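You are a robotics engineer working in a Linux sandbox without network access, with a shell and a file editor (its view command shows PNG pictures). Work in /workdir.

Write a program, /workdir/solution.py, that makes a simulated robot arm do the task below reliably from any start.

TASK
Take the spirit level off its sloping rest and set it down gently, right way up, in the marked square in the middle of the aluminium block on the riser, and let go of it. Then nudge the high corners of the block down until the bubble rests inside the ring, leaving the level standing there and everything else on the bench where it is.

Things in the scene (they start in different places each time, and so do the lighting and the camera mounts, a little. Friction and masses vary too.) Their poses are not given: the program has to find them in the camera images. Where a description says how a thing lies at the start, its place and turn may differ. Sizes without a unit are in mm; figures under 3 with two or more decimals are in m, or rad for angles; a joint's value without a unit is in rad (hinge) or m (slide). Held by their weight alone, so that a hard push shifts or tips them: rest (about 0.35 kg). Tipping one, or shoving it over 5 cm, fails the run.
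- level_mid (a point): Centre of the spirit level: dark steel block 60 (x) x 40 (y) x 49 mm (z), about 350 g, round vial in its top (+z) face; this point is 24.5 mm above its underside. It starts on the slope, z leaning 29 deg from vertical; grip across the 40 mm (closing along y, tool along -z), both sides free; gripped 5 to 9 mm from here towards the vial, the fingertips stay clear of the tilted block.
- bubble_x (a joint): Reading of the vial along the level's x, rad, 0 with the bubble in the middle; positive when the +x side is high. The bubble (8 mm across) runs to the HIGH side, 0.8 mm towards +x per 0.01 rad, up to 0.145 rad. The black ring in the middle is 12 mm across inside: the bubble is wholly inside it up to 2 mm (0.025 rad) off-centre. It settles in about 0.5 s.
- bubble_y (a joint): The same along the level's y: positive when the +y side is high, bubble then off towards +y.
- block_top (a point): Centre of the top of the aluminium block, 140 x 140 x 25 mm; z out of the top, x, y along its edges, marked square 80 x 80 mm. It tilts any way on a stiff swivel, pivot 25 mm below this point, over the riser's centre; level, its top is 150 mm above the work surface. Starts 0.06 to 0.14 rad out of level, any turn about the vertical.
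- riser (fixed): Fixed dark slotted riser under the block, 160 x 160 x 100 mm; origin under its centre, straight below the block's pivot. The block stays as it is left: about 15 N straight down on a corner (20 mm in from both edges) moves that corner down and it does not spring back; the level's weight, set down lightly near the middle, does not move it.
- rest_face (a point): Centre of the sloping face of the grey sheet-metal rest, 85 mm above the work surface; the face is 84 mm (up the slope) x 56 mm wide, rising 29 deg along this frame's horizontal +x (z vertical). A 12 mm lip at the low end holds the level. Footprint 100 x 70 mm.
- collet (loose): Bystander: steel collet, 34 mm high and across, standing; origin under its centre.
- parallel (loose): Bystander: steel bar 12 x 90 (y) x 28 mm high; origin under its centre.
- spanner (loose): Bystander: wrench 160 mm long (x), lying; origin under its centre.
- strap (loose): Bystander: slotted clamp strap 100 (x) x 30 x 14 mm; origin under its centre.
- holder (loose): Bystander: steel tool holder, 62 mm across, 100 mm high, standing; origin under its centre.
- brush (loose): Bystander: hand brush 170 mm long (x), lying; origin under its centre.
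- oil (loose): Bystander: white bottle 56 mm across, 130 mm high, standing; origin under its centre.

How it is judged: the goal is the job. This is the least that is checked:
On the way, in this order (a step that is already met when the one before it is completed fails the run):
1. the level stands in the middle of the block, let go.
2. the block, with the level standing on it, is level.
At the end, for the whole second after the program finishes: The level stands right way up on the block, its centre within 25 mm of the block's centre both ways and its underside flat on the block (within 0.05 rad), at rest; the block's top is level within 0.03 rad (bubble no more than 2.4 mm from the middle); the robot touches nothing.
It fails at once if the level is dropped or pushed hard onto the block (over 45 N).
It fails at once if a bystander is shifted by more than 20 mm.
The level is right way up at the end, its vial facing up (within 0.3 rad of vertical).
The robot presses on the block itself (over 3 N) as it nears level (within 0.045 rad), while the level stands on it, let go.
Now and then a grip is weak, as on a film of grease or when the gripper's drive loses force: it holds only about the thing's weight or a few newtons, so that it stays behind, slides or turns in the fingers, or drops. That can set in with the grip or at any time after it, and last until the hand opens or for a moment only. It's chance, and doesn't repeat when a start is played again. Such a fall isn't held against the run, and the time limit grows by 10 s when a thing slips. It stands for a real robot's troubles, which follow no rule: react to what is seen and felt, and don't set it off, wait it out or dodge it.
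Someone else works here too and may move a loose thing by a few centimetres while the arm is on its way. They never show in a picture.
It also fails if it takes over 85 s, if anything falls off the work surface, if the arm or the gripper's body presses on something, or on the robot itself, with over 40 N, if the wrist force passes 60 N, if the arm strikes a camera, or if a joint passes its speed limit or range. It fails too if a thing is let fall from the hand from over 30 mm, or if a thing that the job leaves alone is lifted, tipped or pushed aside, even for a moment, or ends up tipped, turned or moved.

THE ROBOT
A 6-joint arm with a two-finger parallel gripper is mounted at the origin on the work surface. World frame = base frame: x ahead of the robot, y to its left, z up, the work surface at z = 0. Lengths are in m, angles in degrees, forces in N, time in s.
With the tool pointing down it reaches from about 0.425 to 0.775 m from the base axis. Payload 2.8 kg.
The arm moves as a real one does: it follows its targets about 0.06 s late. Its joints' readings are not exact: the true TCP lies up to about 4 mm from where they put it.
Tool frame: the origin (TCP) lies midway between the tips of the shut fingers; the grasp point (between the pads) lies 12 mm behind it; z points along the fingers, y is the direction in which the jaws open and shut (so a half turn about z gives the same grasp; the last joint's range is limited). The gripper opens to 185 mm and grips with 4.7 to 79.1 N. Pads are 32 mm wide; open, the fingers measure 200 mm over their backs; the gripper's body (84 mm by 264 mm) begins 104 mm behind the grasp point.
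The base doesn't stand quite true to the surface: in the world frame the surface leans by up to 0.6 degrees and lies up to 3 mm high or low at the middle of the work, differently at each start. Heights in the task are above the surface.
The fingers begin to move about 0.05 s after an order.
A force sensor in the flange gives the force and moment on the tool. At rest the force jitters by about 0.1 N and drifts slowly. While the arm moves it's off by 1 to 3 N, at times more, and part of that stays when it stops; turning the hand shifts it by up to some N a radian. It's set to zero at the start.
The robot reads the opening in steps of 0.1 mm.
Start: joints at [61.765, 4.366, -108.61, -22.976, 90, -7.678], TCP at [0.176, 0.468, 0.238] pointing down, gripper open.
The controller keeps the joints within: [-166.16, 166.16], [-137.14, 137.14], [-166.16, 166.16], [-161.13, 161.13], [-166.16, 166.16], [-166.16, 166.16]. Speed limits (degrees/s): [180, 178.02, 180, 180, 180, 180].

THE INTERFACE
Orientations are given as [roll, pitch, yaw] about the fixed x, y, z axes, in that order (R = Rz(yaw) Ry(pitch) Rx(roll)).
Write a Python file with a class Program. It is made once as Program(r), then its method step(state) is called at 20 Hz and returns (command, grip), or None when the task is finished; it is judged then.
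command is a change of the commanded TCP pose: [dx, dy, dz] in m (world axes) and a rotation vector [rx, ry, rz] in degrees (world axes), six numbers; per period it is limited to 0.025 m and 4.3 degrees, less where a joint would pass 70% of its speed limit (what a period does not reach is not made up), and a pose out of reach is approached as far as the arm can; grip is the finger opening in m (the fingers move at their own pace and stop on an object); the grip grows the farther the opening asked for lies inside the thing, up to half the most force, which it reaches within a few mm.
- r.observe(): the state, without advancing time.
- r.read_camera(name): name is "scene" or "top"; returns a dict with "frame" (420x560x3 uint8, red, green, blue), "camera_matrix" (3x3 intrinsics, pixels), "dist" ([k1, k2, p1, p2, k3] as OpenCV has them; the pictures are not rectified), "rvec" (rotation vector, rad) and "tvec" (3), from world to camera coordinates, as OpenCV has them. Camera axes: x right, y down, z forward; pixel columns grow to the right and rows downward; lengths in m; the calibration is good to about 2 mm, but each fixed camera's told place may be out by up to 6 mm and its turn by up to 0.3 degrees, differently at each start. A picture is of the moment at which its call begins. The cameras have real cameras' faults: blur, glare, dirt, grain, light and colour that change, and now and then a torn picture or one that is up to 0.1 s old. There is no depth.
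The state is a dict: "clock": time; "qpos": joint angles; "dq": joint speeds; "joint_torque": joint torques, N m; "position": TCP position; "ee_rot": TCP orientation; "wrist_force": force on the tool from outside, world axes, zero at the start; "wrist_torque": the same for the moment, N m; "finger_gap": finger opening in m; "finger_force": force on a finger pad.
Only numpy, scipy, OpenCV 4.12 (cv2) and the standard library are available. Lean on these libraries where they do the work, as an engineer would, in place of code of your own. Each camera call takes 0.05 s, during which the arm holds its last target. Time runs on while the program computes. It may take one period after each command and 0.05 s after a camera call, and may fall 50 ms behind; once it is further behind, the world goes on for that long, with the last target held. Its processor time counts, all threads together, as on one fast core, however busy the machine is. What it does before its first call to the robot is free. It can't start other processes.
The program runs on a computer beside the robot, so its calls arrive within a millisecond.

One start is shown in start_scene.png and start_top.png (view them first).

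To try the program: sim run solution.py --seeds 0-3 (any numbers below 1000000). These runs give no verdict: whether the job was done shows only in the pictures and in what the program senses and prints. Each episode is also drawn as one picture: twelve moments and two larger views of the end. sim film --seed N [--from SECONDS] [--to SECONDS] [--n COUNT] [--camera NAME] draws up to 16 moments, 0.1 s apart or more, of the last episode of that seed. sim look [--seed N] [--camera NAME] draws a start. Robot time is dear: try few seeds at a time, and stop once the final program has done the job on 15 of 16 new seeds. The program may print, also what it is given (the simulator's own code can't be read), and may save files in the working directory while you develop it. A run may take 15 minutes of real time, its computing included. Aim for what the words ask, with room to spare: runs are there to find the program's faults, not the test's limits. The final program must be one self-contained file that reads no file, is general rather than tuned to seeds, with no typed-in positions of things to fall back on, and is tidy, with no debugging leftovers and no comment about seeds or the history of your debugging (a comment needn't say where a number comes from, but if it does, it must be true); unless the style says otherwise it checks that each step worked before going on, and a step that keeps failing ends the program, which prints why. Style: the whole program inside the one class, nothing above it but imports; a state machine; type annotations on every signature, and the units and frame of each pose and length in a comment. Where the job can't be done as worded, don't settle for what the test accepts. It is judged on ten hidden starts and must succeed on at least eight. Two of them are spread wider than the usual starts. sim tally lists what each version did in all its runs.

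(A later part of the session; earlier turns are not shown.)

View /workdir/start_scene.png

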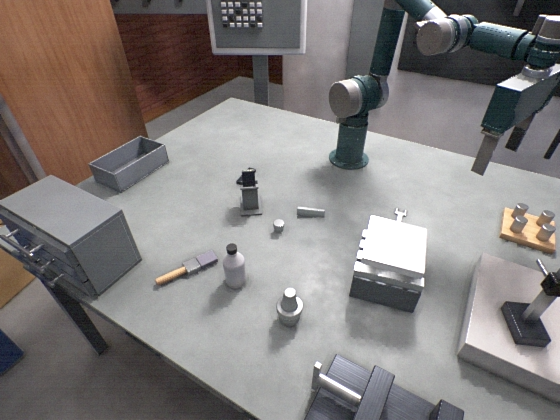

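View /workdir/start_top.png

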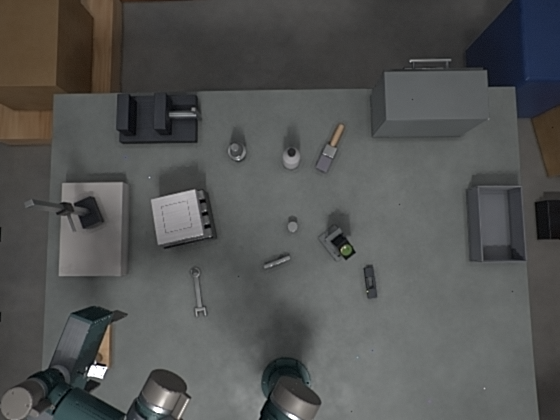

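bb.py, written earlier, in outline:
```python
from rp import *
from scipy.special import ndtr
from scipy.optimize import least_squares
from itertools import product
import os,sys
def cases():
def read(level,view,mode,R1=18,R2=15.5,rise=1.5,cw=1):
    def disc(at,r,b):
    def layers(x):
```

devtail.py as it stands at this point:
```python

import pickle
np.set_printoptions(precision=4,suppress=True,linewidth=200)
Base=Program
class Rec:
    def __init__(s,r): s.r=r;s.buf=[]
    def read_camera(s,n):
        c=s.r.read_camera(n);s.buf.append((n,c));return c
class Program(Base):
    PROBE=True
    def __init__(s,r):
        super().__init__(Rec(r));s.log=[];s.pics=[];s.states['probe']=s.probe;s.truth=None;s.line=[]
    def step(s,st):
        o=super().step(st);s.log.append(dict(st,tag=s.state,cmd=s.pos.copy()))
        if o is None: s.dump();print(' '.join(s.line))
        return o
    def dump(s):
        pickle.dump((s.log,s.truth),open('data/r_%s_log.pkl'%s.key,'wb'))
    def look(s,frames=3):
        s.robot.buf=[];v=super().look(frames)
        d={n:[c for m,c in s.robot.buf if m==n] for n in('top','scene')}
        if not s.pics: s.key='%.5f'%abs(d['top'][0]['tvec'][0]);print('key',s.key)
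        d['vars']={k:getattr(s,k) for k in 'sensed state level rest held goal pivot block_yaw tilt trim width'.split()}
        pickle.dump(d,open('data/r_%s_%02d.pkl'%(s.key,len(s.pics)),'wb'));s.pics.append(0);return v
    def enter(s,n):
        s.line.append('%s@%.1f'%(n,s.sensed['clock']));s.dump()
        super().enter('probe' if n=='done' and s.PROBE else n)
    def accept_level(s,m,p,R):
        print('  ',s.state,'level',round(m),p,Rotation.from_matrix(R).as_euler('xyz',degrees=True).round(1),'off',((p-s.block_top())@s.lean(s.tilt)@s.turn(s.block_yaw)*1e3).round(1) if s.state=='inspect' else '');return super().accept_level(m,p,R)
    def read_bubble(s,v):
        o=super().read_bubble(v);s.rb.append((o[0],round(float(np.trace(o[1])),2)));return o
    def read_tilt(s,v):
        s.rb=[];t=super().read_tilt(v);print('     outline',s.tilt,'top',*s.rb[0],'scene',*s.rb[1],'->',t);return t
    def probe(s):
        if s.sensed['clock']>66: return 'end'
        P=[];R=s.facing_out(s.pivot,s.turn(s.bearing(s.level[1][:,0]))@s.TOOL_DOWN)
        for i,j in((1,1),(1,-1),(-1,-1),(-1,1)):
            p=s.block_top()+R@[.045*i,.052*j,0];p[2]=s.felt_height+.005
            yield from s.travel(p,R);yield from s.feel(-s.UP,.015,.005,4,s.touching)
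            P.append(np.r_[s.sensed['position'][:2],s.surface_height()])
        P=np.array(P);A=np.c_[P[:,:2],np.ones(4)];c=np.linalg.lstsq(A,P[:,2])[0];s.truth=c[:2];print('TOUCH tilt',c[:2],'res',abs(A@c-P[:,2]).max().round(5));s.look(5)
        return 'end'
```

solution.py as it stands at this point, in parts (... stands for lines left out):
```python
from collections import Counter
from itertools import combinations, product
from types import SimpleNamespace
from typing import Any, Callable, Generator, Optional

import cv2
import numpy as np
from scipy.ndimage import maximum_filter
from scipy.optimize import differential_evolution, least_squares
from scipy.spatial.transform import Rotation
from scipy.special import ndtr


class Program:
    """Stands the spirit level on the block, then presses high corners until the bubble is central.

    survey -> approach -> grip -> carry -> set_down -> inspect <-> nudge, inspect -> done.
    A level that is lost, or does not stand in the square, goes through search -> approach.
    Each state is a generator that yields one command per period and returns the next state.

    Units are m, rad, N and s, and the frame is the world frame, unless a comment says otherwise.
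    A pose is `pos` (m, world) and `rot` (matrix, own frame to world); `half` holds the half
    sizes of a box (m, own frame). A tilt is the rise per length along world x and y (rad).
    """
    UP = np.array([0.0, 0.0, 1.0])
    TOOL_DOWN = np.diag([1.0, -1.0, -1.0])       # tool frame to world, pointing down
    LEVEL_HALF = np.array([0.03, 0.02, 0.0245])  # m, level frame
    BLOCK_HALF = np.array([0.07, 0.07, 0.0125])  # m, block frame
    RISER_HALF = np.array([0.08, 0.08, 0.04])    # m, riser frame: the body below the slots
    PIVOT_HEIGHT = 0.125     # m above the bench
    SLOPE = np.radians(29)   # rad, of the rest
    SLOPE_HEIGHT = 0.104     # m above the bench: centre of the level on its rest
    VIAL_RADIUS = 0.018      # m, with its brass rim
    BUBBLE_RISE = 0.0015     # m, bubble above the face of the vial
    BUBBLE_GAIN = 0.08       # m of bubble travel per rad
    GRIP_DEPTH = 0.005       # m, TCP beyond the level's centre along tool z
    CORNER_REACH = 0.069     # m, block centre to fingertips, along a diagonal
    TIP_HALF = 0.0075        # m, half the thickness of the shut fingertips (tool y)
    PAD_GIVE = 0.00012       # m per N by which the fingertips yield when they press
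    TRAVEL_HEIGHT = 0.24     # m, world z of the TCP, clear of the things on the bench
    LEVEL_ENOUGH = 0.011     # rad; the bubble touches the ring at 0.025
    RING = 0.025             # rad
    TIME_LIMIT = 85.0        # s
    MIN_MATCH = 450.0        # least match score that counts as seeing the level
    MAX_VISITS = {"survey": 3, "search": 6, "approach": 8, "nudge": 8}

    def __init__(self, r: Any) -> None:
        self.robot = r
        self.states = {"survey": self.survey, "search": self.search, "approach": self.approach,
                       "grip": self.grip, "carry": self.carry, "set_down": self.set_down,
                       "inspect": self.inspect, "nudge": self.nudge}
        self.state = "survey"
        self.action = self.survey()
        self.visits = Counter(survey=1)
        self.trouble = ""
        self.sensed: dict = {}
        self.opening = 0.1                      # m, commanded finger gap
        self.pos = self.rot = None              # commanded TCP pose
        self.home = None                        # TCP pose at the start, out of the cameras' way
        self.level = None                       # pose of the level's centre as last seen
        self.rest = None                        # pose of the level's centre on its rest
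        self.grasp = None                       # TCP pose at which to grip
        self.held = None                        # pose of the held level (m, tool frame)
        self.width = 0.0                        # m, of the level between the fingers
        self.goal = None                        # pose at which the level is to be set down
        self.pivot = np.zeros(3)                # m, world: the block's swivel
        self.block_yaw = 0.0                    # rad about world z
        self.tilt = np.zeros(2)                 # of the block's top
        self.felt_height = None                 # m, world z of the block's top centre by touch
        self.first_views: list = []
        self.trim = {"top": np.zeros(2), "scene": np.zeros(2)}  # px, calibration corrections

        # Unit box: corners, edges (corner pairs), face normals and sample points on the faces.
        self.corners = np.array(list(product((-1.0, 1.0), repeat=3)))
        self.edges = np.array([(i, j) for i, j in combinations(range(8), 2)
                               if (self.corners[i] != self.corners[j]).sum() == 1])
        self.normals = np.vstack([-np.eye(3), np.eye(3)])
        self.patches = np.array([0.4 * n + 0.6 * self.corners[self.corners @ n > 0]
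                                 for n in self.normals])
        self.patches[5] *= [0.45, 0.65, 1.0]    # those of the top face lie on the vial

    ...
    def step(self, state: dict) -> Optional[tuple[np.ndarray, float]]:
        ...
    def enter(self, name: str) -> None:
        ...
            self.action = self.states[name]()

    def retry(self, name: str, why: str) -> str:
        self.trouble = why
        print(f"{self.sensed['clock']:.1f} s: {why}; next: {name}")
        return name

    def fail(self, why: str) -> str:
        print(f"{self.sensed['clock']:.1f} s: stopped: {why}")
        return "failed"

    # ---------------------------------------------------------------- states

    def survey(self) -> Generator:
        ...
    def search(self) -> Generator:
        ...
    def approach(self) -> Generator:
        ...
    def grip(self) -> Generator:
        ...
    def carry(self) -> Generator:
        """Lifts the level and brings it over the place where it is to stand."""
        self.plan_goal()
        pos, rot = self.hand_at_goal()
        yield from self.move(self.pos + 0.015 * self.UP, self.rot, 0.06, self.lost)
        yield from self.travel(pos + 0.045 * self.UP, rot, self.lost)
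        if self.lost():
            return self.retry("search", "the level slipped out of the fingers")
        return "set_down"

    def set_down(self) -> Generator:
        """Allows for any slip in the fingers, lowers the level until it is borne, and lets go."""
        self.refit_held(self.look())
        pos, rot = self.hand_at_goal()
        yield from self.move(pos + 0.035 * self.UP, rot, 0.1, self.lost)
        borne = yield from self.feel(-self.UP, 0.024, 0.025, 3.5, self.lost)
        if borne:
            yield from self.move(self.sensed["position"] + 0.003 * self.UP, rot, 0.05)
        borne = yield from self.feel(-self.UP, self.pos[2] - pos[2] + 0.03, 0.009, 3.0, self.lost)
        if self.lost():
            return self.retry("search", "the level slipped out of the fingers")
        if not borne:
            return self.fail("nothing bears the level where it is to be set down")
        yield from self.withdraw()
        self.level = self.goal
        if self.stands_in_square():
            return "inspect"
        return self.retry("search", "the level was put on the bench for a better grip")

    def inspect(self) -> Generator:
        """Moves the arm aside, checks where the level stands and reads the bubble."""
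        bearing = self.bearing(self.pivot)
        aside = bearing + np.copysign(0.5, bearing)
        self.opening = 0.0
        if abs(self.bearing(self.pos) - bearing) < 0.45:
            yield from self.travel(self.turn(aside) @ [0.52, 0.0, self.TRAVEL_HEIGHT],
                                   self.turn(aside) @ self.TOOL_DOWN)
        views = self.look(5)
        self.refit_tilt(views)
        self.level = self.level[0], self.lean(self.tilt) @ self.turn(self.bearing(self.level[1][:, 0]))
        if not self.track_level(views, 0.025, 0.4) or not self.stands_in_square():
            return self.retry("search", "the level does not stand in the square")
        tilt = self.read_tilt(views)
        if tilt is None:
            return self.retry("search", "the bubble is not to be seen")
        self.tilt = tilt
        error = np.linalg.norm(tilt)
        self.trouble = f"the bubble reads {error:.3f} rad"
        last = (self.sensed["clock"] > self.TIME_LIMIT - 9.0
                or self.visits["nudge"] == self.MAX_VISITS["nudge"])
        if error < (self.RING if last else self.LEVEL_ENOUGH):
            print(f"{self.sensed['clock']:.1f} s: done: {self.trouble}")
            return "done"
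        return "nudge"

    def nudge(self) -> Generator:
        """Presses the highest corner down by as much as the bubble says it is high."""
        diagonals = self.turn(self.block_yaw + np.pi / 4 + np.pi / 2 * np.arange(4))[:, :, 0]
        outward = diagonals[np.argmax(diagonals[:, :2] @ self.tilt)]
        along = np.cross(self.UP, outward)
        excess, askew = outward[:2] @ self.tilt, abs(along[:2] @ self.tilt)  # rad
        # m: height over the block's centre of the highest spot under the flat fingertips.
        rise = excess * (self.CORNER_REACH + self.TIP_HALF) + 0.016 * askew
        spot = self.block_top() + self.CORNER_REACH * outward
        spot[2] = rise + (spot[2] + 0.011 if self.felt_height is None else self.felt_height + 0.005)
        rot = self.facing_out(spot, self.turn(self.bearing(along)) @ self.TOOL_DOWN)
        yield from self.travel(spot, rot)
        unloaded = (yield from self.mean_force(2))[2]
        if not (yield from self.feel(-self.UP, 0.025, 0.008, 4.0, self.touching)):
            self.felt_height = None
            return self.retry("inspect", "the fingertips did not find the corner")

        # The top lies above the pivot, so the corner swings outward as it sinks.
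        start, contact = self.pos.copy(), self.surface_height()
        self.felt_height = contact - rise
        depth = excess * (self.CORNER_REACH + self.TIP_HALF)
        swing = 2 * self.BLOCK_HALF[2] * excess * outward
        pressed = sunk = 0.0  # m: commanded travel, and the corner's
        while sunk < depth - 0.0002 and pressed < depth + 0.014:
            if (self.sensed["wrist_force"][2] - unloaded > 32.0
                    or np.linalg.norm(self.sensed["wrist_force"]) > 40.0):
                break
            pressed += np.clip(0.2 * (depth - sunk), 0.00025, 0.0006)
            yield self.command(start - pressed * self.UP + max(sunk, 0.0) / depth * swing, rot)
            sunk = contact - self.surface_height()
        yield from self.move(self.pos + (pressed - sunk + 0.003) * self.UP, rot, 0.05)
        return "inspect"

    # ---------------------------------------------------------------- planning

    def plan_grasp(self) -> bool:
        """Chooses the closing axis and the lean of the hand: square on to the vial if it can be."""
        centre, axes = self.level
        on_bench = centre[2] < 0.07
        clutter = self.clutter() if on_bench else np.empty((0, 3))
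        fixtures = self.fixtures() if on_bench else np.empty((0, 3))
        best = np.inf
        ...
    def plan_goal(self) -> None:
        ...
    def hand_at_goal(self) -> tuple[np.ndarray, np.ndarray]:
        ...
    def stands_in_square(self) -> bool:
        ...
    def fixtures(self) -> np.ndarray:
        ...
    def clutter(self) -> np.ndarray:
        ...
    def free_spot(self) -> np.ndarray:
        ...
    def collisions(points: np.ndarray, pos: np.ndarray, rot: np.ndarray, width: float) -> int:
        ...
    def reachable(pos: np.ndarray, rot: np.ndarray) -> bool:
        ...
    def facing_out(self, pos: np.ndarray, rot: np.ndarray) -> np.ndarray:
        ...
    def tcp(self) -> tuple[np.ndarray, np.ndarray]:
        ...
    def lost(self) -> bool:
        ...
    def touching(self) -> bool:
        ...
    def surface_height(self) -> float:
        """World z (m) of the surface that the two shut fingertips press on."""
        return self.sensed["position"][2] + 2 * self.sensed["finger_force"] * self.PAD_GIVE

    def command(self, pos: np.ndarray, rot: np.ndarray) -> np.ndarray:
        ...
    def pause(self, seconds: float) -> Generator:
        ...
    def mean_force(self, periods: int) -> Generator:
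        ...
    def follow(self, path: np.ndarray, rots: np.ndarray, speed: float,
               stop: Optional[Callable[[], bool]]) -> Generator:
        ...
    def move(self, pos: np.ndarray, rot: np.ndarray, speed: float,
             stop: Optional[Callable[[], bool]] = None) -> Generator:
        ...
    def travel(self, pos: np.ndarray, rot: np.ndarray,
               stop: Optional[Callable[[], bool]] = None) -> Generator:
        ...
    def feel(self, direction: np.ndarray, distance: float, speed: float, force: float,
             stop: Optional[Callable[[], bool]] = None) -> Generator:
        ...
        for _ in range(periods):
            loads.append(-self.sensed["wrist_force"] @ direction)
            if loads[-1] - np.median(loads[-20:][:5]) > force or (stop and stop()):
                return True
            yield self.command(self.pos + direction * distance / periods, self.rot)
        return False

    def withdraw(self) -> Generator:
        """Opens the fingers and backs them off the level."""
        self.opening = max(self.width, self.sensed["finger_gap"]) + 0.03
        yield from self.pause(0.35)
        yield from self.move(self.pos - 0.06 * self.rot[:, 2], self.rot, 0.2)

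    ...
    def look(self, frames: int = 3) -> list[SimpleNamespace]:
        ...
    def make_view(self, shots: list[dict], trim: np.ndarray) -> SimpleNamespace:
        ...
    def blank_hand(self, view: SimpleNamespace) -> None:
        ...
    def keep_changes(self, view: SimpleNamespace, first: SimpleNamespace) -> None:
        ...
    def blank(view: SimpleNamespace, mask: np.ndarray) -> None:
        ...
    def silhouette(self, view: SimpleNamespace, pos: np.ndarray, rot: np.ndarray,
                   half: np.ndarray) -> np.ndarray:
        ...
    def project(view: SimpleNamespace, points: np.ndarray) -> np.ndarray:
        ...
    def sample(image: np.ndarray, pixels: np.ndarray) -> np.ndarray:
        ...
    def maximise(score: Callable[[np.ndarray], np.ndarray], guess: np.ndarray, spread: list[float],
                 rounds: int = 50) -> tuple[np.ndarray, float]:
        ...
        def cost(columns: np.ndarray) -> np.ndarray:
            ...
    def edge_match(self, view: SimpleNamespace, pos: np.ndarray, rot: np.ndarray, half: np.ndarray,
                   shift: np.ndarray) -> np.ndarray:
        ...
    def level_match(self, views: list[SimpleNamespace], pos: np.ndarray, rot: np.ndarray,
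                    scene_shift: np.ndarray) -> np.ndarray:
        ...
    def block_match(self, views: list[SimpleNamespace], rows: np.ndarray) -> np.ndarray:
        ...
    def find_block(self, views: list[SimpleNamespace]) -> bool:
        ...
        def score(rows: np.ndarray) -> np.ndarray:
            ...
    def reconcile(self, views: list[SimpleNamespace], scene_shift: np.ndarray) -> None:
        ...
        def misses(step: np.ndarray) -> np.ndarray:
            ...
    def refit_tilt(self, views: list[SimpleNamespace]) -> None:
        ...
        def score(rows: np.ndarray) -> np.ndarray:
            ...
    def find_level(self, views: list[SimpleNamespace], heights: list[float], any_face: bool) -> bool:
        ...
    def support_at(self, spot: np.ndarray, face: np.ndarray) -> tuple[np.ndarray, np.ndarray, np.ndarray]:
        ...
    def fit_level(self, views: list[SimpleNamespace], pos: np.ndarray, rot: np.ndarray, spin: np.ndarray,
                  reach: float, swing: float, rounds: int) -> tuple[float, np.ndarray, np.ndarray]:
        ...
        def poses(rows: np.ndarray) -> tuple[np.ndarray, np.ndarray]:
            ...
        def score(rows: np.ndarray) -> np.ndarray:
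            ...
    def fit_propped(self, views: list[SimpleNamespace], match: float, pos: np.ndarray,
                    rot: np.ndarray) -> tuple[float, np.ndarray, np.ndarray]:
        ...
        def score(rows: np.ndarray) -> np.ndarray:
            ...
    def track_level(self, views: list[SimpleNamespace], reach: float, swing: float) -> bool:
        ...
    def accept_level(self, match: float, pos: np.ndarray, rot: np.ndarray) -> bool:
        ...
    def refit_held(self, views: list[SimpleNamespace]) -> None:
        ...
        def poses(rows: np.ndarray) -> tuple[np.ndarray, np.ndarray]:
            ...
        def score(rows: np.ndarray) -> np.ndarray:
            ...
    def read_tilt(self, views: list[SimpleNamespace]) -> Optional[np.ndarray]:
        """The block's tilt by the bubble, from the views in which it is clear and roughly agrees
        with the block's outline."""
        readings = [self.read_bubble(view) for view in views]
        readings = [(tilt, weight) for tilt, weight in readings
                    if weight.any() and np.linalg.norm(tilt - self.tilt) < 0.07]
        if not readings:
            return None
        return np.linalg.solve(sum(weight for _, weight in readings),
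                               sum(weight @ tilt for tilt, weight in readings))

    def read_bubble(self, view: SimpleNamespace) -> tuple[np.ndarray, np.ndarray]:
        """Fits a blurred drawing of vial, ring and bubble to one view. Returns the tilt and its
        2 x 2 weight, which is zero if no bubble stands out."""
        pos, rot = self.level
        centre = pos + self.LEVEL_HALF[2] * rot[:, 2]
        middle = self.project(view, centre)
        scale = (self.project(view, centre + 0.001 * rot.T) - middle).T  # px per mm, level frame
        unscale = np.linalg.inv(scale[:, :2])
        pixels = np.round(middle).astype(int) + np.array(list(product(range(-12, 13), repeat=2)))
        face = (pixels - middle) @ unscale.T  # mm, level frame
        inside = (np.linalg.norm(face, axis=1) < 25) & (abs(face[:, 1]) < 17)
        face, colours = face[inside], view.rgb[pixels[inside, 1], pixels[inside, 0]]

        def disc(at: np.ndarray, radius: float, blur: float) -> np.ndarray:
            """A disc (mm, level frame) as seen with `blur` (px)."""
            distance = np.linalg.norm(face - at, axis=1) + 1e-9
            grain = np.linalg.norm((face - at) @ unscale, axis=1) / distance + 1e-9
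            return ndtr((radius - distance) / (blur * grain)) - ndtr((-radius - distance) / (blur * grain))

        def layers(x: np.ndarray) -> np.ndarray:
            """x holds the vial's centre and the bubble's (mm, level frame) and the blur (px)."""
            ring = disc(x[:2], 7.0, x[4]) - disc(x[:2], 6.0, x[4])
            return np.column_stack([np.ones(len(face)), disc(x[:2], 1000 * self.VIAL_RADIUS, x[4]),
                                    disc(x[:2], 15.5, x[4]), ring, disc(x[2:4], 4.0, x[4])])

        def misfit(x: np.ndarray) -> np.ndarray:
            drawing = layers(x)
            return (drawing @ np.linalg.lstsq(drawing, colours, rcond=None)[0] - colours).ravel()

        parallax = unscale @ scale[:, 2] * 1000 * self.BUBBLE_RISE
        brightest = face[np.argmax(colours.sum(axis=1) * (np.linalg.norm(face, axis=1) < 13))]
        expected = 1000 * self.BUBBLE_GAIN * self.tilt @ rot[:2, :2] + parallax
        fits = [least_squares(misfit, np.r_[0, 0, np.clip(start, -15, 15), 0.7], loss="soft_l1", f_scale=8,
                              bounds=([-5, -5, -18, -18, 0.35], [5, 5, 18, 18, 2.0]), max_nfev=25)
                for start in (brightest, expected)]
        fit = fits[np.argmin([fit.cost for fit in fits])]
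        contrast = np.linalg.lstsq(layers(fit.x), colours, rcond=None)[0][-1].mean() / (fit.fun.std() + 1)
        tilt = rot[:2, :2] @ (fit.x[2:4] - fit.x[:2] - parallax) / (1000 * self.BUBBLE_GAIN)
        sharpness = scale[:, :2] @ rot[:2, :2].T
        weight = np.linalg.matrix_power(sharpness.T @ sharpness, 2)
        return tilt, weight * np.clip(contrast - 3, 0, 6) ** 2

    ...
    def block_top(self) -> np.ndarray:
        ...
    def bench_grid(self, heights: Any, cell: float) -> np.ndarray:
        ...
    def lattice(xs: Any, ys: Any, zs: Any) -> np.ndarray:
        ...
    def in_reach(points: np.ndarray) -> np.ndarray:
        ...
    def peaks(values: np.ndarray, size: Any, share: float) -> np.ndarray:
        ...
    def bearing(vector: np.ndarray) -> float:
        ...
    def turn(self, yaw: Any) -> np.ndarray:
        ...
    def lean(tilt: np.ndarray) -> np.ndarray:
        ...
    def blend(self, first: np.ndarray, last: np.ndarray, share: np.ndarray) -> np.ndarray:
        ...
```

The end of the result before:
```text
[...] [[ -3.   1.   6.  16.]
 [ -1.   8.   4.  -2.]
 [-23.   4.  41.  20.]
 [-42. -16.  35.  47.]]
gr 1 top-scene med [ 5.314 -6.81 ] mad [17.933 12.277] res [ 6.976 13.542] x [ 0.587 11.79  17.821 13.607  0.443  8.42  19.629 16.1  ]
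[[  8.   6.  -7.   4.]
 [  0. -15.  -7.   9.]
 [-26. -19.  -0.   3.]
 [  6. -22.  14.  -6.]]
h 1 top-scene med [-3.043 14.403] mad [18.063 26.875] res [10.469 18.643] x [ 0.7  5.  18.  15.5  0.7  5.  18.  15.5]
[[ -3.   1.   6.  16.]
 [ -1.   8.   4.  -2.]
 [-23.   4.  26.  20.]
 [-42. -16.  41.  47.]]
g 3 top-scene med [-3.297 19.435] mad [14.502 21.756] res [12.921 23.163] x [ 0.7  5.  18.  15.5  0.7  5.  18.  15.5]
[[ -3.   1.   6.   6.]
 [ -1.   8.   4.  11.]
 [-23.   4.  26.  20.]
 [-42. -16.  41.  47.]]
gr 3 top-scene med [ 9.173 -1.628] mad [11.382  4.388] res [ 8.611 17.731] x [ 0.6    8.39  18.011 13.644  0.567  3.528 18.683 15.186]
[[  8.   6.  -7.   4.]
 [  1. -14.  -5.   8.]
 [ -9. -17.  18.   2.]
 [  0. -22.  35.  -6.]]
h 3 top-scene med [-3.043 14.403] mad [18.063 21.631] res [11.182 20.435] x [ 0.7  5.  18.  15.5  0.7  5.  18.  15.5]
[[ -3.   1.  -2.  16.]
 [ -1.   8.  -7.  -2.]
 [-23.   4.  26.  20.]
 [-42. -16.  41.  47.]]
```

```bash
cd /workdir; cat > bb2.py <<'E'
from bb import *
def read(level,view,mode,R1=18,R2=14.5,rise=1.5,cw=1,show=None):
    pos,rot=level;centre=pos+.0245*rot[:,2];pj=P.project;middle=pj(view,centre)
    scale=(pj(view,centre+.001*rot.T)-middle).T;un=np.linalg.inv(scale[:,:2])
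    c=np.round(middle).astype(int);co=np.arange(-11,12);fi=np.arange(-36,37)/3
    on=lambda a:(np.dstack(np.meshgrid(a,a))+c-middle)@un.T@[1,1j]
    face,fine=on(co),on(fi)
    ins=(abs(face)<24)&(abs(face.imag)<16.5);face=face[ins];col=view.rgb[c[1]-11:c[1]+12,c[0]-11:c[0]+12][ins].astype(float)
    lum=col.mean(1,keepdims=True);raw=col;col=lum+cw*(col-lum)
    par=un@scale[:,2]
    def layers(x):
        a,b=(x[-2:] if 'r' in mode else (R1,R2));q=fine-x[0]-1j*x[1];d=abs(q)
        D=lambda d,r:np.clip((r-d)/1.5+.5,0,1)
        o,i=D(d,a),D(d,b);L=[d*0+1,o,i,D(abs(abs(q-par@[1,1j]*rise*.7)-6.5),.75)]
        th=np.angle(q)
        if 'g' in mode: L.append((o-i)*np.exp(x[6]*(np.cos(th-x[5])-1)))
        if 'h' in mode: L+=[(o-i)*f(k*th) for k in(1,2,3,4) for f in(np.cos,np.sin)]
        L.append(D(abs(fine-x[2]-1j*x[3]),4))
        B=np.exp(-.5*((co[:,None]-fi)/x[4])**2);B/=B.sum(1,keepdims=True)
        return (B@np.array(L)@B.T)[:,ins].T
    def mis(x):
        A=layers(x);return (A@np.linalg.lstsq(A,col,rcond=None)[0]-col).ravel()
    r=abs(face);br=face[np.argmax(raw[:,2]*(r<12.5))];gl=face[np.argmax((raw[:,0]-.5*raw[:,2])*(r>14)*(r<19))]
    x0=np.r_[0,0,br.real,br.imag,.7,np.angle(gl),5,R1,R2]
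    f=least_squares(mis,x0,loss='soft_l1',f_scale=8,bounds=([-5,-5,-18,-18,.35,-9,2,16,12],[5,5,18,18,2,9,30,21,17.5]),max_nfev=20,ftol=1e-4)
    if show is not None:
        for a in(col,col+f.fun.reshape(-1,3)):
            im=np.zeros((23,23,3));im[ins]=a;show.append(cv2.resize(im,None,fx=8,fy=8,interpolation=0))
    return rot[:2,:2]@(f.x[2:4]-f.x[:2]-par*rise)/80,f.x,f.fun.std(),rot[:2,:2]@par/80
if __name__=='__main__':
  C=cases();print(len(C));sh=[]
  for mode,cw in(('',1),('g',1),('gr',1),('h',1),('g',2),('gr',2),('h',2)):
    R=[[read(l,v,mode,cw=cw,show=sh if (mode,cw)==('g',1) else None) for v in V] for _,l,V,_ in C]
    D=np.array([r[0][0]-r[1][0] for r in R]);T=np.array([np.r_[r[0][0]-c[3],r[1][0]-c[3]] for r,c in zip(R,C) if c[3] is not None])
    print(mode,cw,'top-scene med',np.median(D,0)*1e3,'mad',np.median(abs(D-np.median(D,0)),0)*1e3,'res',np.median([[a[2] for a in r] for r in R],0),'x',np.median([[a[1][[4,6,7,8]] for a in r] for r in R],0).ravel());print((T.T*1e3).round())
    if mode=='g': print((D.T*1e3).round())
  save('fit',grid(sh,8))
E
python3 bb2.py
```

View /workdir/pics/fit.png

```text
18
 1 top-scene med [ 6.992 -4.807] mad [18.754 14.036] res [13.688 18.101] x [ 0.658  5.    18.    14.5    0.495  5.    18.    14.5  ]
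[[ 21.   8. -11.  -1.]
 [ -7. -14. -14.   1.]
 [-27. -17.  -7.  -1.]
 [ 10. -34.  -2.  -5.]]
g 1 top-scene med [ 2.433 -0.499] mad [12.251 10.78 ] res [ 7.135 12.466] x [ 0.609  6.434 18.    14.5    0.568  6.089 18.    14.5  ]
[[  3.   8.  -9.   2.]
 [ -0. -15.  -5.   7.]
 [-20. -17.  -5.  -1.]
 [ -1. -28.   3.  -4.]]
[[-37.  28.  28.  23.  -3.  -6.  18.   2.  18.  22.  25.  -8.  -4.  -4. -10.  -0.  14.   3.]
 [-11.   5. -13.   1. -19. -24.   5.  -0.  -1.  -3.  13. -15. -12.  -8.  11.  15.   9.  11.]]
gr 1 top-scene med [ 1.271 -7.652] mad [14.314 11.07 ] res [ 6.803 11.338] x [ 0.621 10.013 17.767 14.538  0.459  6.507 17.835 16.485]
[[  7.   7.  -7.   4.]
 [  0. -14.  -7.   9.]
 [-23. -16.  -6.   2.]
 [  4. -24.   1.  -9.]]
h 1 top-scene med [ 4.177 -5.442] mad [12.678 11.175] res [ 6.511 11.058] x [ 0.602  5.    18.    14.5    0.541  5.    18.    14.5  ]
[[  3.   4.  -7.   4.]
 [ -1.  -5.  -6.   5.]
 [-16. -19.  -6. 108.]
 [ -0. -28.  -2.  72.]]
g 2 top-scene med [ 2.565 -3.513] mad [10.933  8.018] res [ 7.812 14.512] x [ 0.628  6.248 18.    14.5    0.606  5.272 18.    14.5  ]
[[  3.   7.  -9.   2.]
 [  0. -14.  -5.   6.]
 [-11. -14.  -6.  -1.]
 [ -4. -22.   1.  -4.]]
[[-32.  20.  28.  15.  -0.  -1.  16.   2.  18.  20.  22.  -7.  -3.  -3. -10.  -2.  12.   3.]
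 [-12.  -1.  -4.   4. -16. -27.   3.  -4.  -3.  -4.   8. -14. -10.  -6.  14.  15.  10.  11.]]
gr 2 top-scene med [ 4.385 -3.255] mad [13.543  9.017] res [ 7.472 13.419] x [ 0.599  9.873 17.976 14.245  0.56   6.115 17.874 16.179]
[[  6.   7.  -7.   4.]
 [  1. -14.  -7.   8.]
 [-14. -15.  -8.   1.]
 [ -3. -23.  -0.  -7.]]
h 2 top-scene med [ 5.962 -5.044] mad [10.928  8.248] res [ 7.045 11.976] x [ 0.62  5.   18.   14.5   0.66  5.   18.   14.5 ]
[[  3.   4.  -7.   4.]
 [ -0.  -6.  -6.   5.]
 [ -8. -18.  -6. 112.]
 [ -2. -28.  -2.  69.]]
```

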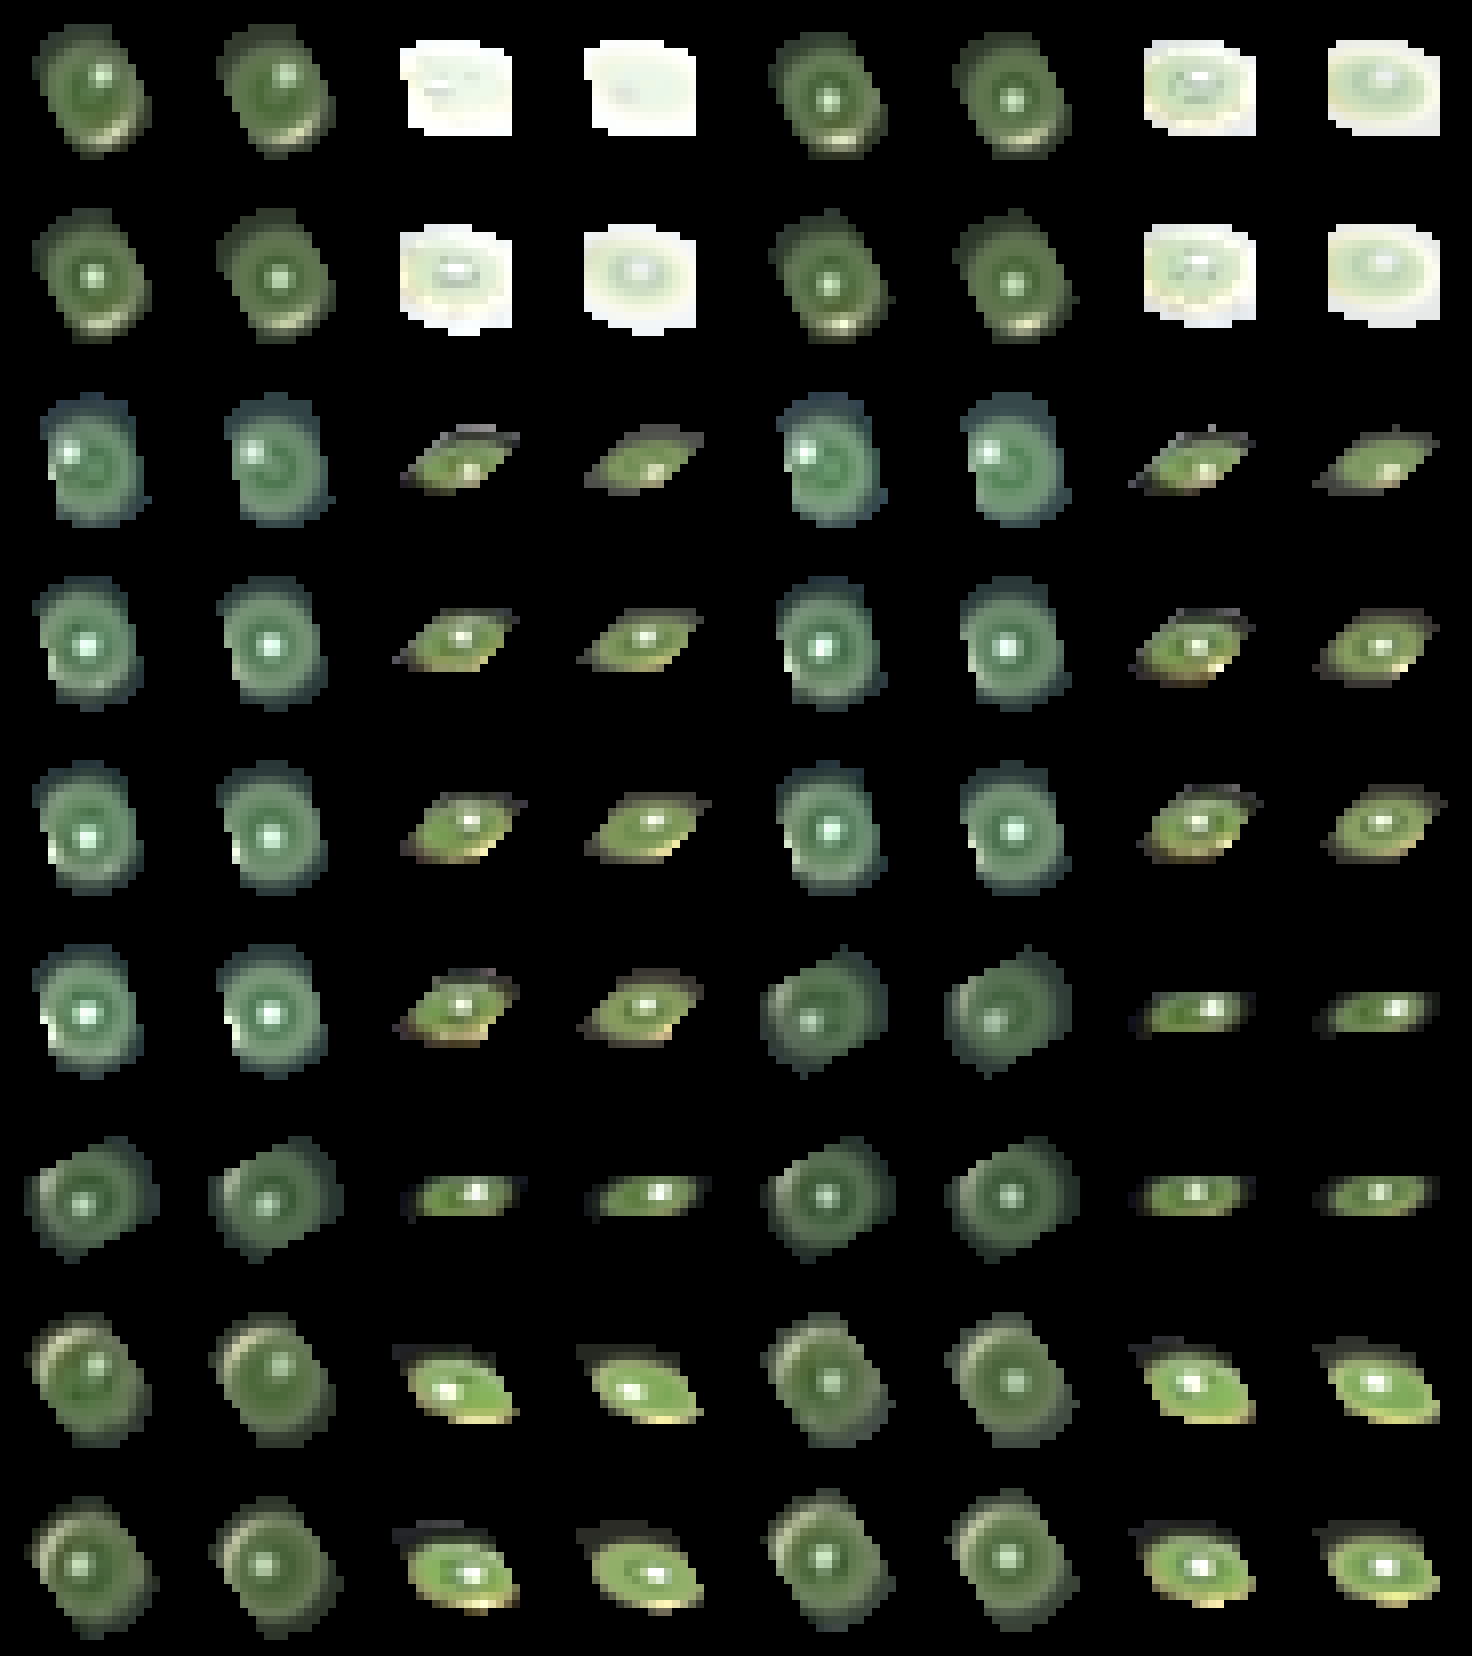

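```bash
cd /workdir; cat > ed.py <<'E'
import re
s=open('solution.py').read()
def rep(a,b):
    global s
    assert s.count(a)==1,(s.count(a),a);s=s.replace(a,b)
def fn(name,new):
    global s
    m=re.search(r'^    def %s\(.*?(?=^    (def |@|# -----)|\Z)'%name,s,re.S|re.M);assert m,name
    s=s[:m.start()]+(new.strip('\n')+'\n\n' if new else '')+s[m.end():]
def done():
    open('solution.py','w').write(s.rstrip()+'\n');open('dev.py','w').write(s+open('devtail.py').read())
E
cat > e1.py <<'E'
from ed import *
rep('''    survey -> approach -> grip -> carry -> set_down -> inspect <-> nudge, inspect -> done.
''','''    survey -> approach -> grip -> carry -> set_down -> inspect <-> nudge; inspect -> probe -> done.
''')
rep('''    PAD_GIVE = 0.00012       # m per N by which the fingertips yield when they press
''','''    PAD_GIVE = 0.0005        # m by which a pressing fingertip yields, per square root of N
''')
rep('"nudge": self.nudge}','"nudge": self.nudge, "probe": self.probe}')
rep('''        self.first_views: list = []
''','''        self.bubble = None                      # tilt by the bubble, None if it was not clear
        self.bubble_bias = None                 # tilt added to that, once touch has checked it
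        self.first_views: list = []
''')
fn('inspect','''
    def inspect(self) -> Generator:
        """Moves the arm aside, checks where the level stands and reads the bubble."""
        bearing = self.bearing(self.pivot)
        aside = self.turn(bearing + np.copysign(0.5, bearing))
        self.opening = 0.0
        if abs(self.bearing(self.pos) - bearing) < 0.45:
            yield from self.travel(aside @ [0.52, 0.0, self.TRAVEL_HEIGHT], aside @ self.TOOL_DOWN)
        views = self.look(5)
        self.level = self.level[0], self.lean(self.tilt) @ self.turn(self.bearing(self.level[1][:, 0]))
        if not self.track_level(views, 0.025, 0.4) or not self.stands_in_square():
            return self.retry("search", "the level does not stand in the square")
        self.bubble = self.read_bubble(views[0])
        if self.bubble is None:
            return self.retry("probe", "the bubble is not clear")
        if self.bubble_bias is not None:
            self.tilt = self.bubble + self.bubble_bias
            return self.verdict()
        self.tilt = self.bubble
        looks_level = np.linalg.norm(self.tilt) < self.LEVEL_ENOUGH
        if (looks_level or self.visits["nudge"] >= 4) and self.time_left() > 12.0:
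            return "probe"
        return self.verdict()

    def probe(self) -> Generator:
        """Measures the tilt by touching three corners lightly, to check the bubble or stand in for it."""
        rot = self.facing_out(self.pivot, self.turn(self.block_yaw) @ self.TOOL_DOWN)
        touches = []  # m, world
        for corner in ((1, 1, 0), (1, -1, 0), (-1, -1, 0)):
            if not (yield from self.touch_block(0.056 * rot @ corner, rot)):
                return self.retry("inspect", "the fingertips did not find the corner")
            touches.append(np.r_[self.sensed["position"][:2], self.surface_height()])
        yield from self.move(self.pos + 0.08 * self.UP, rot, 0.2)
        sides = np.diff(touches, axis=0)
        self.tilt = np.linalg.solve(sides[:, :2], sides[:, 2])
        if self.bubble is not None:
            # Touch is off by the lean of the base, so the two are averaged unless far apart.
            discord = self.tilt - self.bubble
            self.bubble_bias = discord * np.interp(np.linalg.norm(discord), [0.02, 0.04], [0.5, 1.0])
            self.tilt = self.bubble + self.bubble_bias
        return self.verdict()
''')
fn('nudge','''
    def nudge(self) -> Generator:
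        """Presses the highest corner down by as much as it is too high."""
        diagonals = self.turn(self.block_yaw + np.pi / 4 + np.pi / 2 * np.arange(4))[:, :, 0]
        outward = diagonals[np.argmax(diagonals[:, :2] @ self.tilt)]
        rot = self.facing_out(self.pivot, self.turn(self.bearing(outward) + np.pi / 2) @ self.TOOL_DOWN)
        if not (yield from self.touch_block(self.CORNER_REACH * outward, rot)):
            return self.retry("inspect", "the fingertips did not find the corner")
        contact, unloaded = self.surface_height(), self.sensed["wrist_force"]
        lever = self.CORNER_REACH + self.TIP_HALF  # m
        depth, sunk = lever * outward[:2] @ self.tilt, 0.0  # m, down world z
        while sunk < depth - 0.0004 and self.pos[2] > contact - depth - 0.015:
            force = self.sensed["wrist_force"] - unloaded
            if np.linalg.norm(force) > 32.0:
                break
            # The corner swings about the pivot and the arm flexes: give way to the side force.
            step = np.clip(0.00005 * force, -0.0004, 0.0004)
            step[2] = -np.clip(0.2 * (depth - sunk), 0.00025, 0.0006)
            yield self.command(self.pos + step, rot)
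            sunk = contact - self.surface_height()
        self.tilt = self.tilt - sunk / lever * outward[:2]
        yield from self.move(self.sensed["position"] + 0.004 * self.UP, rot, 0.05)
        return "inspect"

    def verdict(self) -> str:
        """Ends the job if the block is level, or else asks for another nudge while there is time."""
        error = np.linalg.norm(self.tilt)
        self.trouble = f"the block is {error:.3f} rad out of level"
        last = self.time_left() < 9.0 or self.visits["nudge"] == self.MAX_VISITS["nudge"]
        if error < (self.RING if last else self.LEVEL_ENOUGH):
            print(f"{self.sensed['clock']:.1f} s: done: {self.trouble}")
            return "done"
        return "nudge"

    def time_left(self) -> float:
        return self.TIME_LIMIT + 10.0 * self.slipped - self.sensed["clock"]
''')
rep('''        self.trouble = ""
''','''        self.trouble = ""
        self.slipped = False                    # a slip adds 10 s to the time limit
''')
rep('"nudge": 8}','"nudge": 8, "probe": 6}')
rep('''        if self.lost():
            return self.retry("search", "the level slipped out of the fingers")
        return "set_down"''','''        return self.dropped() if self.lost() else "set_down"''')
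rep('''            return self.retry("search", "the level slipped out of the fingers")''','''            return self.dropped()''')
rep('''    def fail(self''','''    def dropped(self) -> str:
        self.slipped = True
        return self.retry("search", "the level slipped out of the fingers")

    def fail(self''')
rep('''2 * self.sensed["finger_force"] * self.PAD_GIVE''','''self.PAD_GIVE * np.sqrt(abs(self.sensed["finger_force"]))''')
rep('''    def withdraw(self''','''    def touch_block(self, offset: np.ndarray, rot: np.ndarray) -> Generator:
        """Lowers the shut fingertips onto the block at `offset` (m, world axes) from the centre
        of its top. Returns whether they met it."""
        # m: height over that centre of the highest spot under the flat tips.
        rise = offset[:2] @ self.tilt + abs(self.tilt @ rot[:2, :2]) @ [0.016, self.TIP_HALF]
        spot = self.block_top() + offset
        spot[2] = rise + (spot[2] + 0.011 if self.felt_height is None else self.felt_height + 0.005)
        if self.bubble is None:
            spot[2] += 0.004
        yield from self.travel(spot, rot)
        met = yield from self.feel(-self.UP, 0.03, 0.008, 5.0, self.touching)
        self.felt_height = self.surface_height() - rise if met else None
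        return met

    def withdraw(self''')
fn('read_tilt','')
fn('read_bubble','''
    def read_bubble(self, view: SimpleNamespace) -> Optional[np.ndarray]:
        """The tilt by the bubble, or None if no bubble stands out. The vial is only a dozen pixels
        across, so a blurred drawing of it is fitted to the picture. Places on the level's top face
        are complex numbers, x + iy (mm, level frame)."""
        pos, rot = self.level
        centre = pos + self.LEVEL_HALF[2] * rot[:, 2]
        middle = self.project(view, centre)
        scale = (self.project(view, centre + 0.001 * rot.T) - middle).T  # px per mm, level frame
        to_face = np.linalg.inv(scale[:, :2]).T @ [1, 1j]
        parallax = 1000 * self.BUBBLE_RISE * scale[:, 2] @ to_face
        pixels, subpixels = np.arange(-10, 11), np.arange(-33, 34) / 3
        face, canvas = ((np.dstack(np.meshgrid(steps, steps)) + middle.round() - middle) @ to_face
                        for steps in (pixels, subpixels))
        inside = (abs(face) < 24) & (abs(face.imag) < 16.5)
        colours = cv2.getRectSubPix(view.rgb, face.shape, middle.round().tolist())[inside].astype(float)

        def within(distance: np.ndarray, radius: float) -> np.ndarray:
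            return np.clip((radius - abs(distance)) / 1.5 + 0.5, 0, 1)

        def drawing(x: np.ndarray) -> np.ndarray:
            """Layers for face, liquid, unevenly shining rim, ring and bubble. x holds the vial's
            centre, the bubble's centre and the blur (px)."""
            vial = canvas - complex(*x[:2])
            liquid = within(vial, 14.5)
            rim = within(vial, 18.0) - liquid
            shine = rim * np.cumprod([vial / (abs(vial) + 1e-9)] * 4, axis=0)
            layers = np.array([np.ones(canvas.shape), liquid, rim, *shine.real, *shine.imag,
                               within(abs(vial - 0.7 * parallax) - 6.5, 0.75),
                               within(canvas - complex(*x[2:4]), 4.0)])
            blur = softmax(-0.5 * ((pixels[:, None] - subpixels) / x[4]) ** 2, axis=1)
            return (blur @ layers @ blur.T)[:, inside].T

        def misfit(x: np.ndarray) -> np.ndarray:
            layers = drawing(x)
            return (layers @ np.linalg.lstsq(layers, colours, rcond=None)[0] - colours).ravel()

        whitest = face[inside][np.argmax(colours[:, 2] * (abs(face[inside]) < 12.5))]
        fit = least_squares(misfit, [0, 0, whitest.real, whitest.imag, 0.7], loss="soft_l1", f_scale=8,
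                            bounds=([-5, -5, -18, -18, 0.35], [5, 5, 18, 18, 2]), ftol=1e-4, max_nfev=20)
        paints = np.linalg.lstsq(drawing(fit.x), colours, rcond=None)[0]
        contrast = paints[-1].mean() / (fit.fun.std() + 1)
        offset = (complex(*fit.x[2:4]) - complex(*fit.x[:2]) - parallax) / (1000 * self.BUBBLE_GAIN)
        if contrast < 6 or abs(offset) > 0.22:
            return None
        return rot[:2, :2] @ [offset.real, offset.imag]
''')
rep('import ndtr','import softmax')
rep('''    VIAL_RADIUS = 0.018      # m, with its brass rim
''','')
t=open('devtail.py').read()
t=t[:t.index('    def read_bubble')].replace("s.states['probe']=s.probe;",'').replace("'probe' if n=='done' and s.PROBE else n",'n')+'''    def read_bubble(s,v):
        o=super().read_bubble(v);print('       expected',s.tilt,'bubble',o);return o
    def probe(s):
        o=yield from super().probe()
        if s.bubble is not None and s.bubble_bias is not None: s.truth=s.bubble+2*s.bubble_bias
        print('TOUCH',s.truth,'fused',s.tilt);return o
'''
open('devtail.py','w').write(t)
done()
E
python3 e1.py && time sim run dev.py --seeds 5-10
```

```text
seed 5: ran (45.48 s, 2.03 s of it while the program computed)
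  peaks (forces smoothed over 0.04 s; joint_speed as a share of its limit): {'wrist_N': 22.41, 'joint_speed': 0.5}
  printed:
    key 0.01328
       survey level 1554 [0.5476 0.2354 0.104 ] [ -0.  -29.  -26.5] off 
       approach level 1329 [0.5479 0.2351 0.104 ] [ -0.  -29.  -25.5] off 
       inspect level 1436 [ 0.5813 -0.2563  0.1743] [ 4.7 -0.7  9.8] off [-4.6 -4.8 25. ]
           expected [-0.0056  0.0833] bubble [0.0624 0.0997]
       inspect level 1552 [ 0.5831 -0.2491  0.1743] [ 0.2 -0.1 10.9] off [-1.8 -2.1 24.3]
           expected [0.0006 0.004 ] bubble [ 0.0245 -0.0184]
       inspect level 1548 [ 0.5834 -0.2508  0.1743] [-0.3 -0.1 11.5] off [-1.9 -4.1 24.3]
           expected [ 0.0028 -0.0044] bubble [0.0091 0.0012]
    44.2 s: done: the block is 0.008 rad out of level
    TOUCH [0.0035 0.0083] fused [0.0063 0.0047]
    approach@0.1 grip@5.8 carry@7.6 set_down@10.3 inspect@14.8 nudge@16.4 inspect@24.0 nudge@26.0 inspect@32.1 probe@34.7 done@44.2
seed 6: ran (40.25 s, 2.0 s of it while the program computed)
  peaks (forces smoothed over 0.04 s; joint_speed as a share of its limit): {'wrist_N': 19.2, 'joint_speed': 0.56}
  printed:
    key 0.02795
       survey level 1346 [ 0.6229 -0.1998  0.104 ] [ -0.  -29.  -26.3] off 
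       approach level 1023 [ 0.6216 -0.1984  0.104 ] [ -0.  -29.  -27.1] off 
       inspect level 1566 [0.5817 0.2456 0.1743] [ 4.9 -2.4 47.5] off [-4.5 -0.9 24.8]
           expected [-0.0302  0.0895] bubble [-0.0094  0.0922]
       inspect level 1593 [0.5792 0.2504 0.1743] [ 0.6  0.2 43.3] off [-5.2  0.5 24.3]
           expected [-0.0094  0.004 ] bubble [0.0293 0.0216]
       inspect level 1553 [0.5814 0.2519 0.1743] [ 0.7 -1.1 42. ] off [-1.5  0.1 24.3]
           expected [0.0051 0.0216] bubble [0.0061 0.0071]
    39.0 s: done: the block is 0.008 rad out of level
    TOUCH [-0.0011  0.0079] fused [0.0025 0.0075]
    approach@0.1 grip@6.5 carry@8.4 set_down@11.2 inspect@15.2 nudge@16.4 inspect@22.2 nudge@23.8 inspect@29.2 probe@30.9 done@39.0
seed 7: ran (55.32 s, 2.27 s of it while the program computed)
  peaks (forces smoothed over 0.04 s; joint_speed as a share of its limit): {'wrist_N': 18.42, 'joint_speed': 0.7}
  printed:
    key 0.00403
       survey level 1098 [0.4263 0.2446 0.104 ] [ -0.  -29.   17.2] off 
       approach level 1091 [0.4267 0.2441 0.104 ] [  0.  -29.   17.3] off 
       inspect level 1319 [ 0.6068 -0.1961  0.1744] [-0.6 -4.3 -8.7] off [ 0.4 -3.6 24.2]
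           expected [ 0.0723 -0.0211] bubble [ 0.0765 -0.0265]
       inspect level 1364 [ 0.6109 -0.1974  0.1744] [ 1.8 -2.  -8.4] off [ 1.8 -5.8 24.2]
           expected [0.0388 0.025 ] bubble [ 0.014  -0.0012]
       inspect level 1388 [ 0.6093 -0.1973  0.1744] [-0.2 -0.6 -9.3] off [-0.  -3.1 24.3]
           expected [ 0.0096 -0.0045] bubble [ 0.0126 -0.0022]
       inspect level 1392 [ 0.6094 -0.1974  0.1744] [  0.2  -0.6 -10.1] off [ 0.2 -3.2 24.3]
           expected [0.0102 0.001 ] bubble [ 0.0128 -0.0022]
       inspect level 1387 [ 0.6093 -0.1973  0.1744] [  0.2  -0.6 -10. ] off [ 0.3 -3.  24.3]
           expected [0.0101 0.0014] bubble [ 0.0129 -0.0021]
    54.0 s: done: the block is 0.010 rad out of level
    TOUCH [0.0056 0.0099] fused [0.0092 0.0039]
    approach@0.1 grip@5.6 carry@7.4 set_down@10.6 inspect@14.9 nudge@16.5 inspect@24.0 nudge@26.2 inspect@30.5 nudge@32.1 inspect@36.6 nudge@38.5 inspect@43.0 probe@44.9 done@54.0
seed 8: ran (53.74 s, 2.44 s of it while the program computed)
  peaks (forces smoothed over 0.04 s; joint_speed as a share of its limit): {'wrist_N': 22.16, 'joint_speed': 0.58}
  printed:
    key 0.01713
       survey level 1397 [ 0.5368 -0.2674  0.104 ] [  0.  -29.  -10.1] off 
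       approach level 1283 [ 0.5377 -0.2659  0.104 ] [  0.  -29.  -10.6] off 
       inspect level 1738 [0.5334 0.2557 0.1743] [ 3.1  4.4 11.9] off [-1.2 -4.1 24.6]
           expected [-0.0875  0.0346] bubble [-0.0808  0.0373]
       inspect level 1712 [0.5292 0.2564 0.1743] [-0.3  0.6 13. ] off [-1.9 -5.3 24.2]
           expected [-0.0091 -0.0067] bubble [0.0073 0.0205]
       inspect level 1738 [0.5284 0.2583 0.1743] [ 0.4 -0.  12.6] off [-1.6 -2.7 24.3]
           expected [-0.0012  0.0065] bubble [ 0.0115 -0.0003]
       inspect level 1733 [0.5287 0.2581 0.1743] [ 0.1 -0.4 12.6] off [-1.1 -3.3 24.3]
           expected [0.0068 0.0026] bubble [ 0.0114 -0.0001]
       inspect level 1726 [0.5287 0.2583 0.1743] [ 0.  -0.4 12.4] off [-0.9 -3.1 24.3]
           expected [0.0072 0.0025] bubble [0.012  0.0005]
    52.4 s: done: the block is 0.010 rad out of level
    TOUCH [0.0079 0.0017] fused [0.0099 0.0011]
    approach@0.1 grip@6.5 carry@8.4 set_down@11.2 inspect@15.6 nudge@16.9 inspect@22.7 nudge@23.9 inspect@29.4 nudge@31.3 inspect@35.6 nudge@37.2 inspect@41.4 probe@43.0 done@52.4
seed 9: ran (55.71 s, 2.36 s of it while the program computed)
  peaks (forces smoothed over 0.04 s; joint_speed as a share of its limit): {'wrist_N': 20.34, 'joint_speed': 0.67}
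  printed:
    key 0.00102
       survey level 1582 [0.5722 0.1291 0.104 ] [  0.  -29.   -5.6] off 
       approach level 1384 [0.5716 0.1294 0.104 ] [  0.  -29.   -5.9] off 
       inspect level 1606 [ 0.6206 -0.1059  0.1743] [-3.   3.3 11.3] off [ 1.8  3.  24.8]
           expected [-0.0474 -0.0619] bubble [-0.044 -0.062]
       inspect level 1514 [ 0.619  -0.1081  0.1743] [-0.1  0.2 10.6] off [ 2.5  3.6 24.4]
           expected [-0.0036 -0.0033] bubble [ 0.0162 -0.021 ]
       inspect level 1496 [ 0.6188 -0.1096  0.1743] [-0.5  0.1 11.2] off [ 2.1  1.9 24.4]
           expected [-0.0008 -0.0093] bubble [ 0.016  -0.0007]
       inspect level 1492 [ 0.6196 -0.1098  0.1743] [ 0.2 -0.5 11.5] off [ 3.5  2.1 24.3]
           expected [0.0085 0.0045] bubble [0.0137 0.0032]
       inspect level 1495 [ 0.6195 -0.1098  0.1743] [-0.2 -0.6 11.5] off [ 3.4  1.8 24.3]
           expected [ 0.0106 -0.0013] bubble [0.0129 0.0031]
    54.4 s: done: the block is 0.006 rad out of level
    TOUCH [-0.0002 -0.0049] fused [ 0.0063 -0.0009]
    approach@0.1 grip@5.7 carry@7.6 set_down@10.0 inspect@14.4 nudge@16.2 inspect@22.4 nudge@23.9 inspect@30.3 nudge@32.8 inspect@37.6 nudge@39.7 inspect@44.0 probe@45.6 done@54.4
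seed 10: ran (57.06 s, 2.56 s of it while the program computed)
  peaks (forces smoothed over 0.04 s; joint_speed as a share of its limit): {'wrist_N': 19.96, 'joint_speed': 0.63}
  printed:
    key 0.03928
       survey level 1381 [ 0.5066 -0.2189  0.104 ] [  0.  -29.    7.4] off 
       approach level 1285 [ 0.5054 -0.2183  0.104 ] [  0.  -29.    7.5] off 
       inspect level 1418 [0.5937 0.0848 0.1742] [  2.   -6.5 -36.3] off [ 2.3  0.4 24.5]
           expected [ 0.1114 -0.0392] bubble [ 0.0946 -0.0195]
       inspect level 1460 [0.5973 0.0837 0.1742] [ -1.2  -1.5 -36.2] off [ 0.9  1.1 24.2]
           expected [ 0.0083 -0.0328] bubble [ 0.013  -0.0184]
       inspect level 1464 [0.5973 0.0842 0.1742] [  0.2  -0.6 -36.5] off [ 2.6  2.2 24.2]
           expected [ 0.0105 -0.0024] bubble [0.0276 0.0061]
       inspect level 1455 [0.5994 0.0851 0.1742] [  0.2  -0.1 -36.6] off [ 4.5  1.5 24.1]
           expected [0.0034 0.0023] bubble [ 0.0094 -0.0152]
       inspect level 1445 [0.5971 0.083  0.1742] [  0.1  -0.4 -37.2] off [ 1.3  1.8 24.2]
           expected [ 0.0075 -0.0029] bubble [0.0168 0.0012]
    55.8 s: done: the block is 0.011 rad out of level
    TOUCH [0.0031 0.0064] fused [0.01   0.0038]
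    approach@0.1 grip@6.4 carry@8.1 set_down@10.4 inspect@14.4 nudge@16.0 inspect@22.8 nudge@25.2 inspect@30.1 nudge@31.8 inspect@37.7 nudge@40.0 inspect@45.0 probe@46.6 done@55.8
seed 5 drawn, picture: /workdir/pics/film_24_5.png
seed 6 drawn, picture: /workdir/pics/film_24_6.png
seed 7 drawn, picture: /workdir/pics/film_24_7.png
seed 8 drawn, picture: /workdir/pics/film_24_8.png
seed 9 drawn, picture: /workdir/pics/film_24_9.png
seed 10 drawn, picture: /workdir/pics/film_24_10.png
6 run

real	1m30.436s
user	0m0.022s
sys	0m0.010s
```

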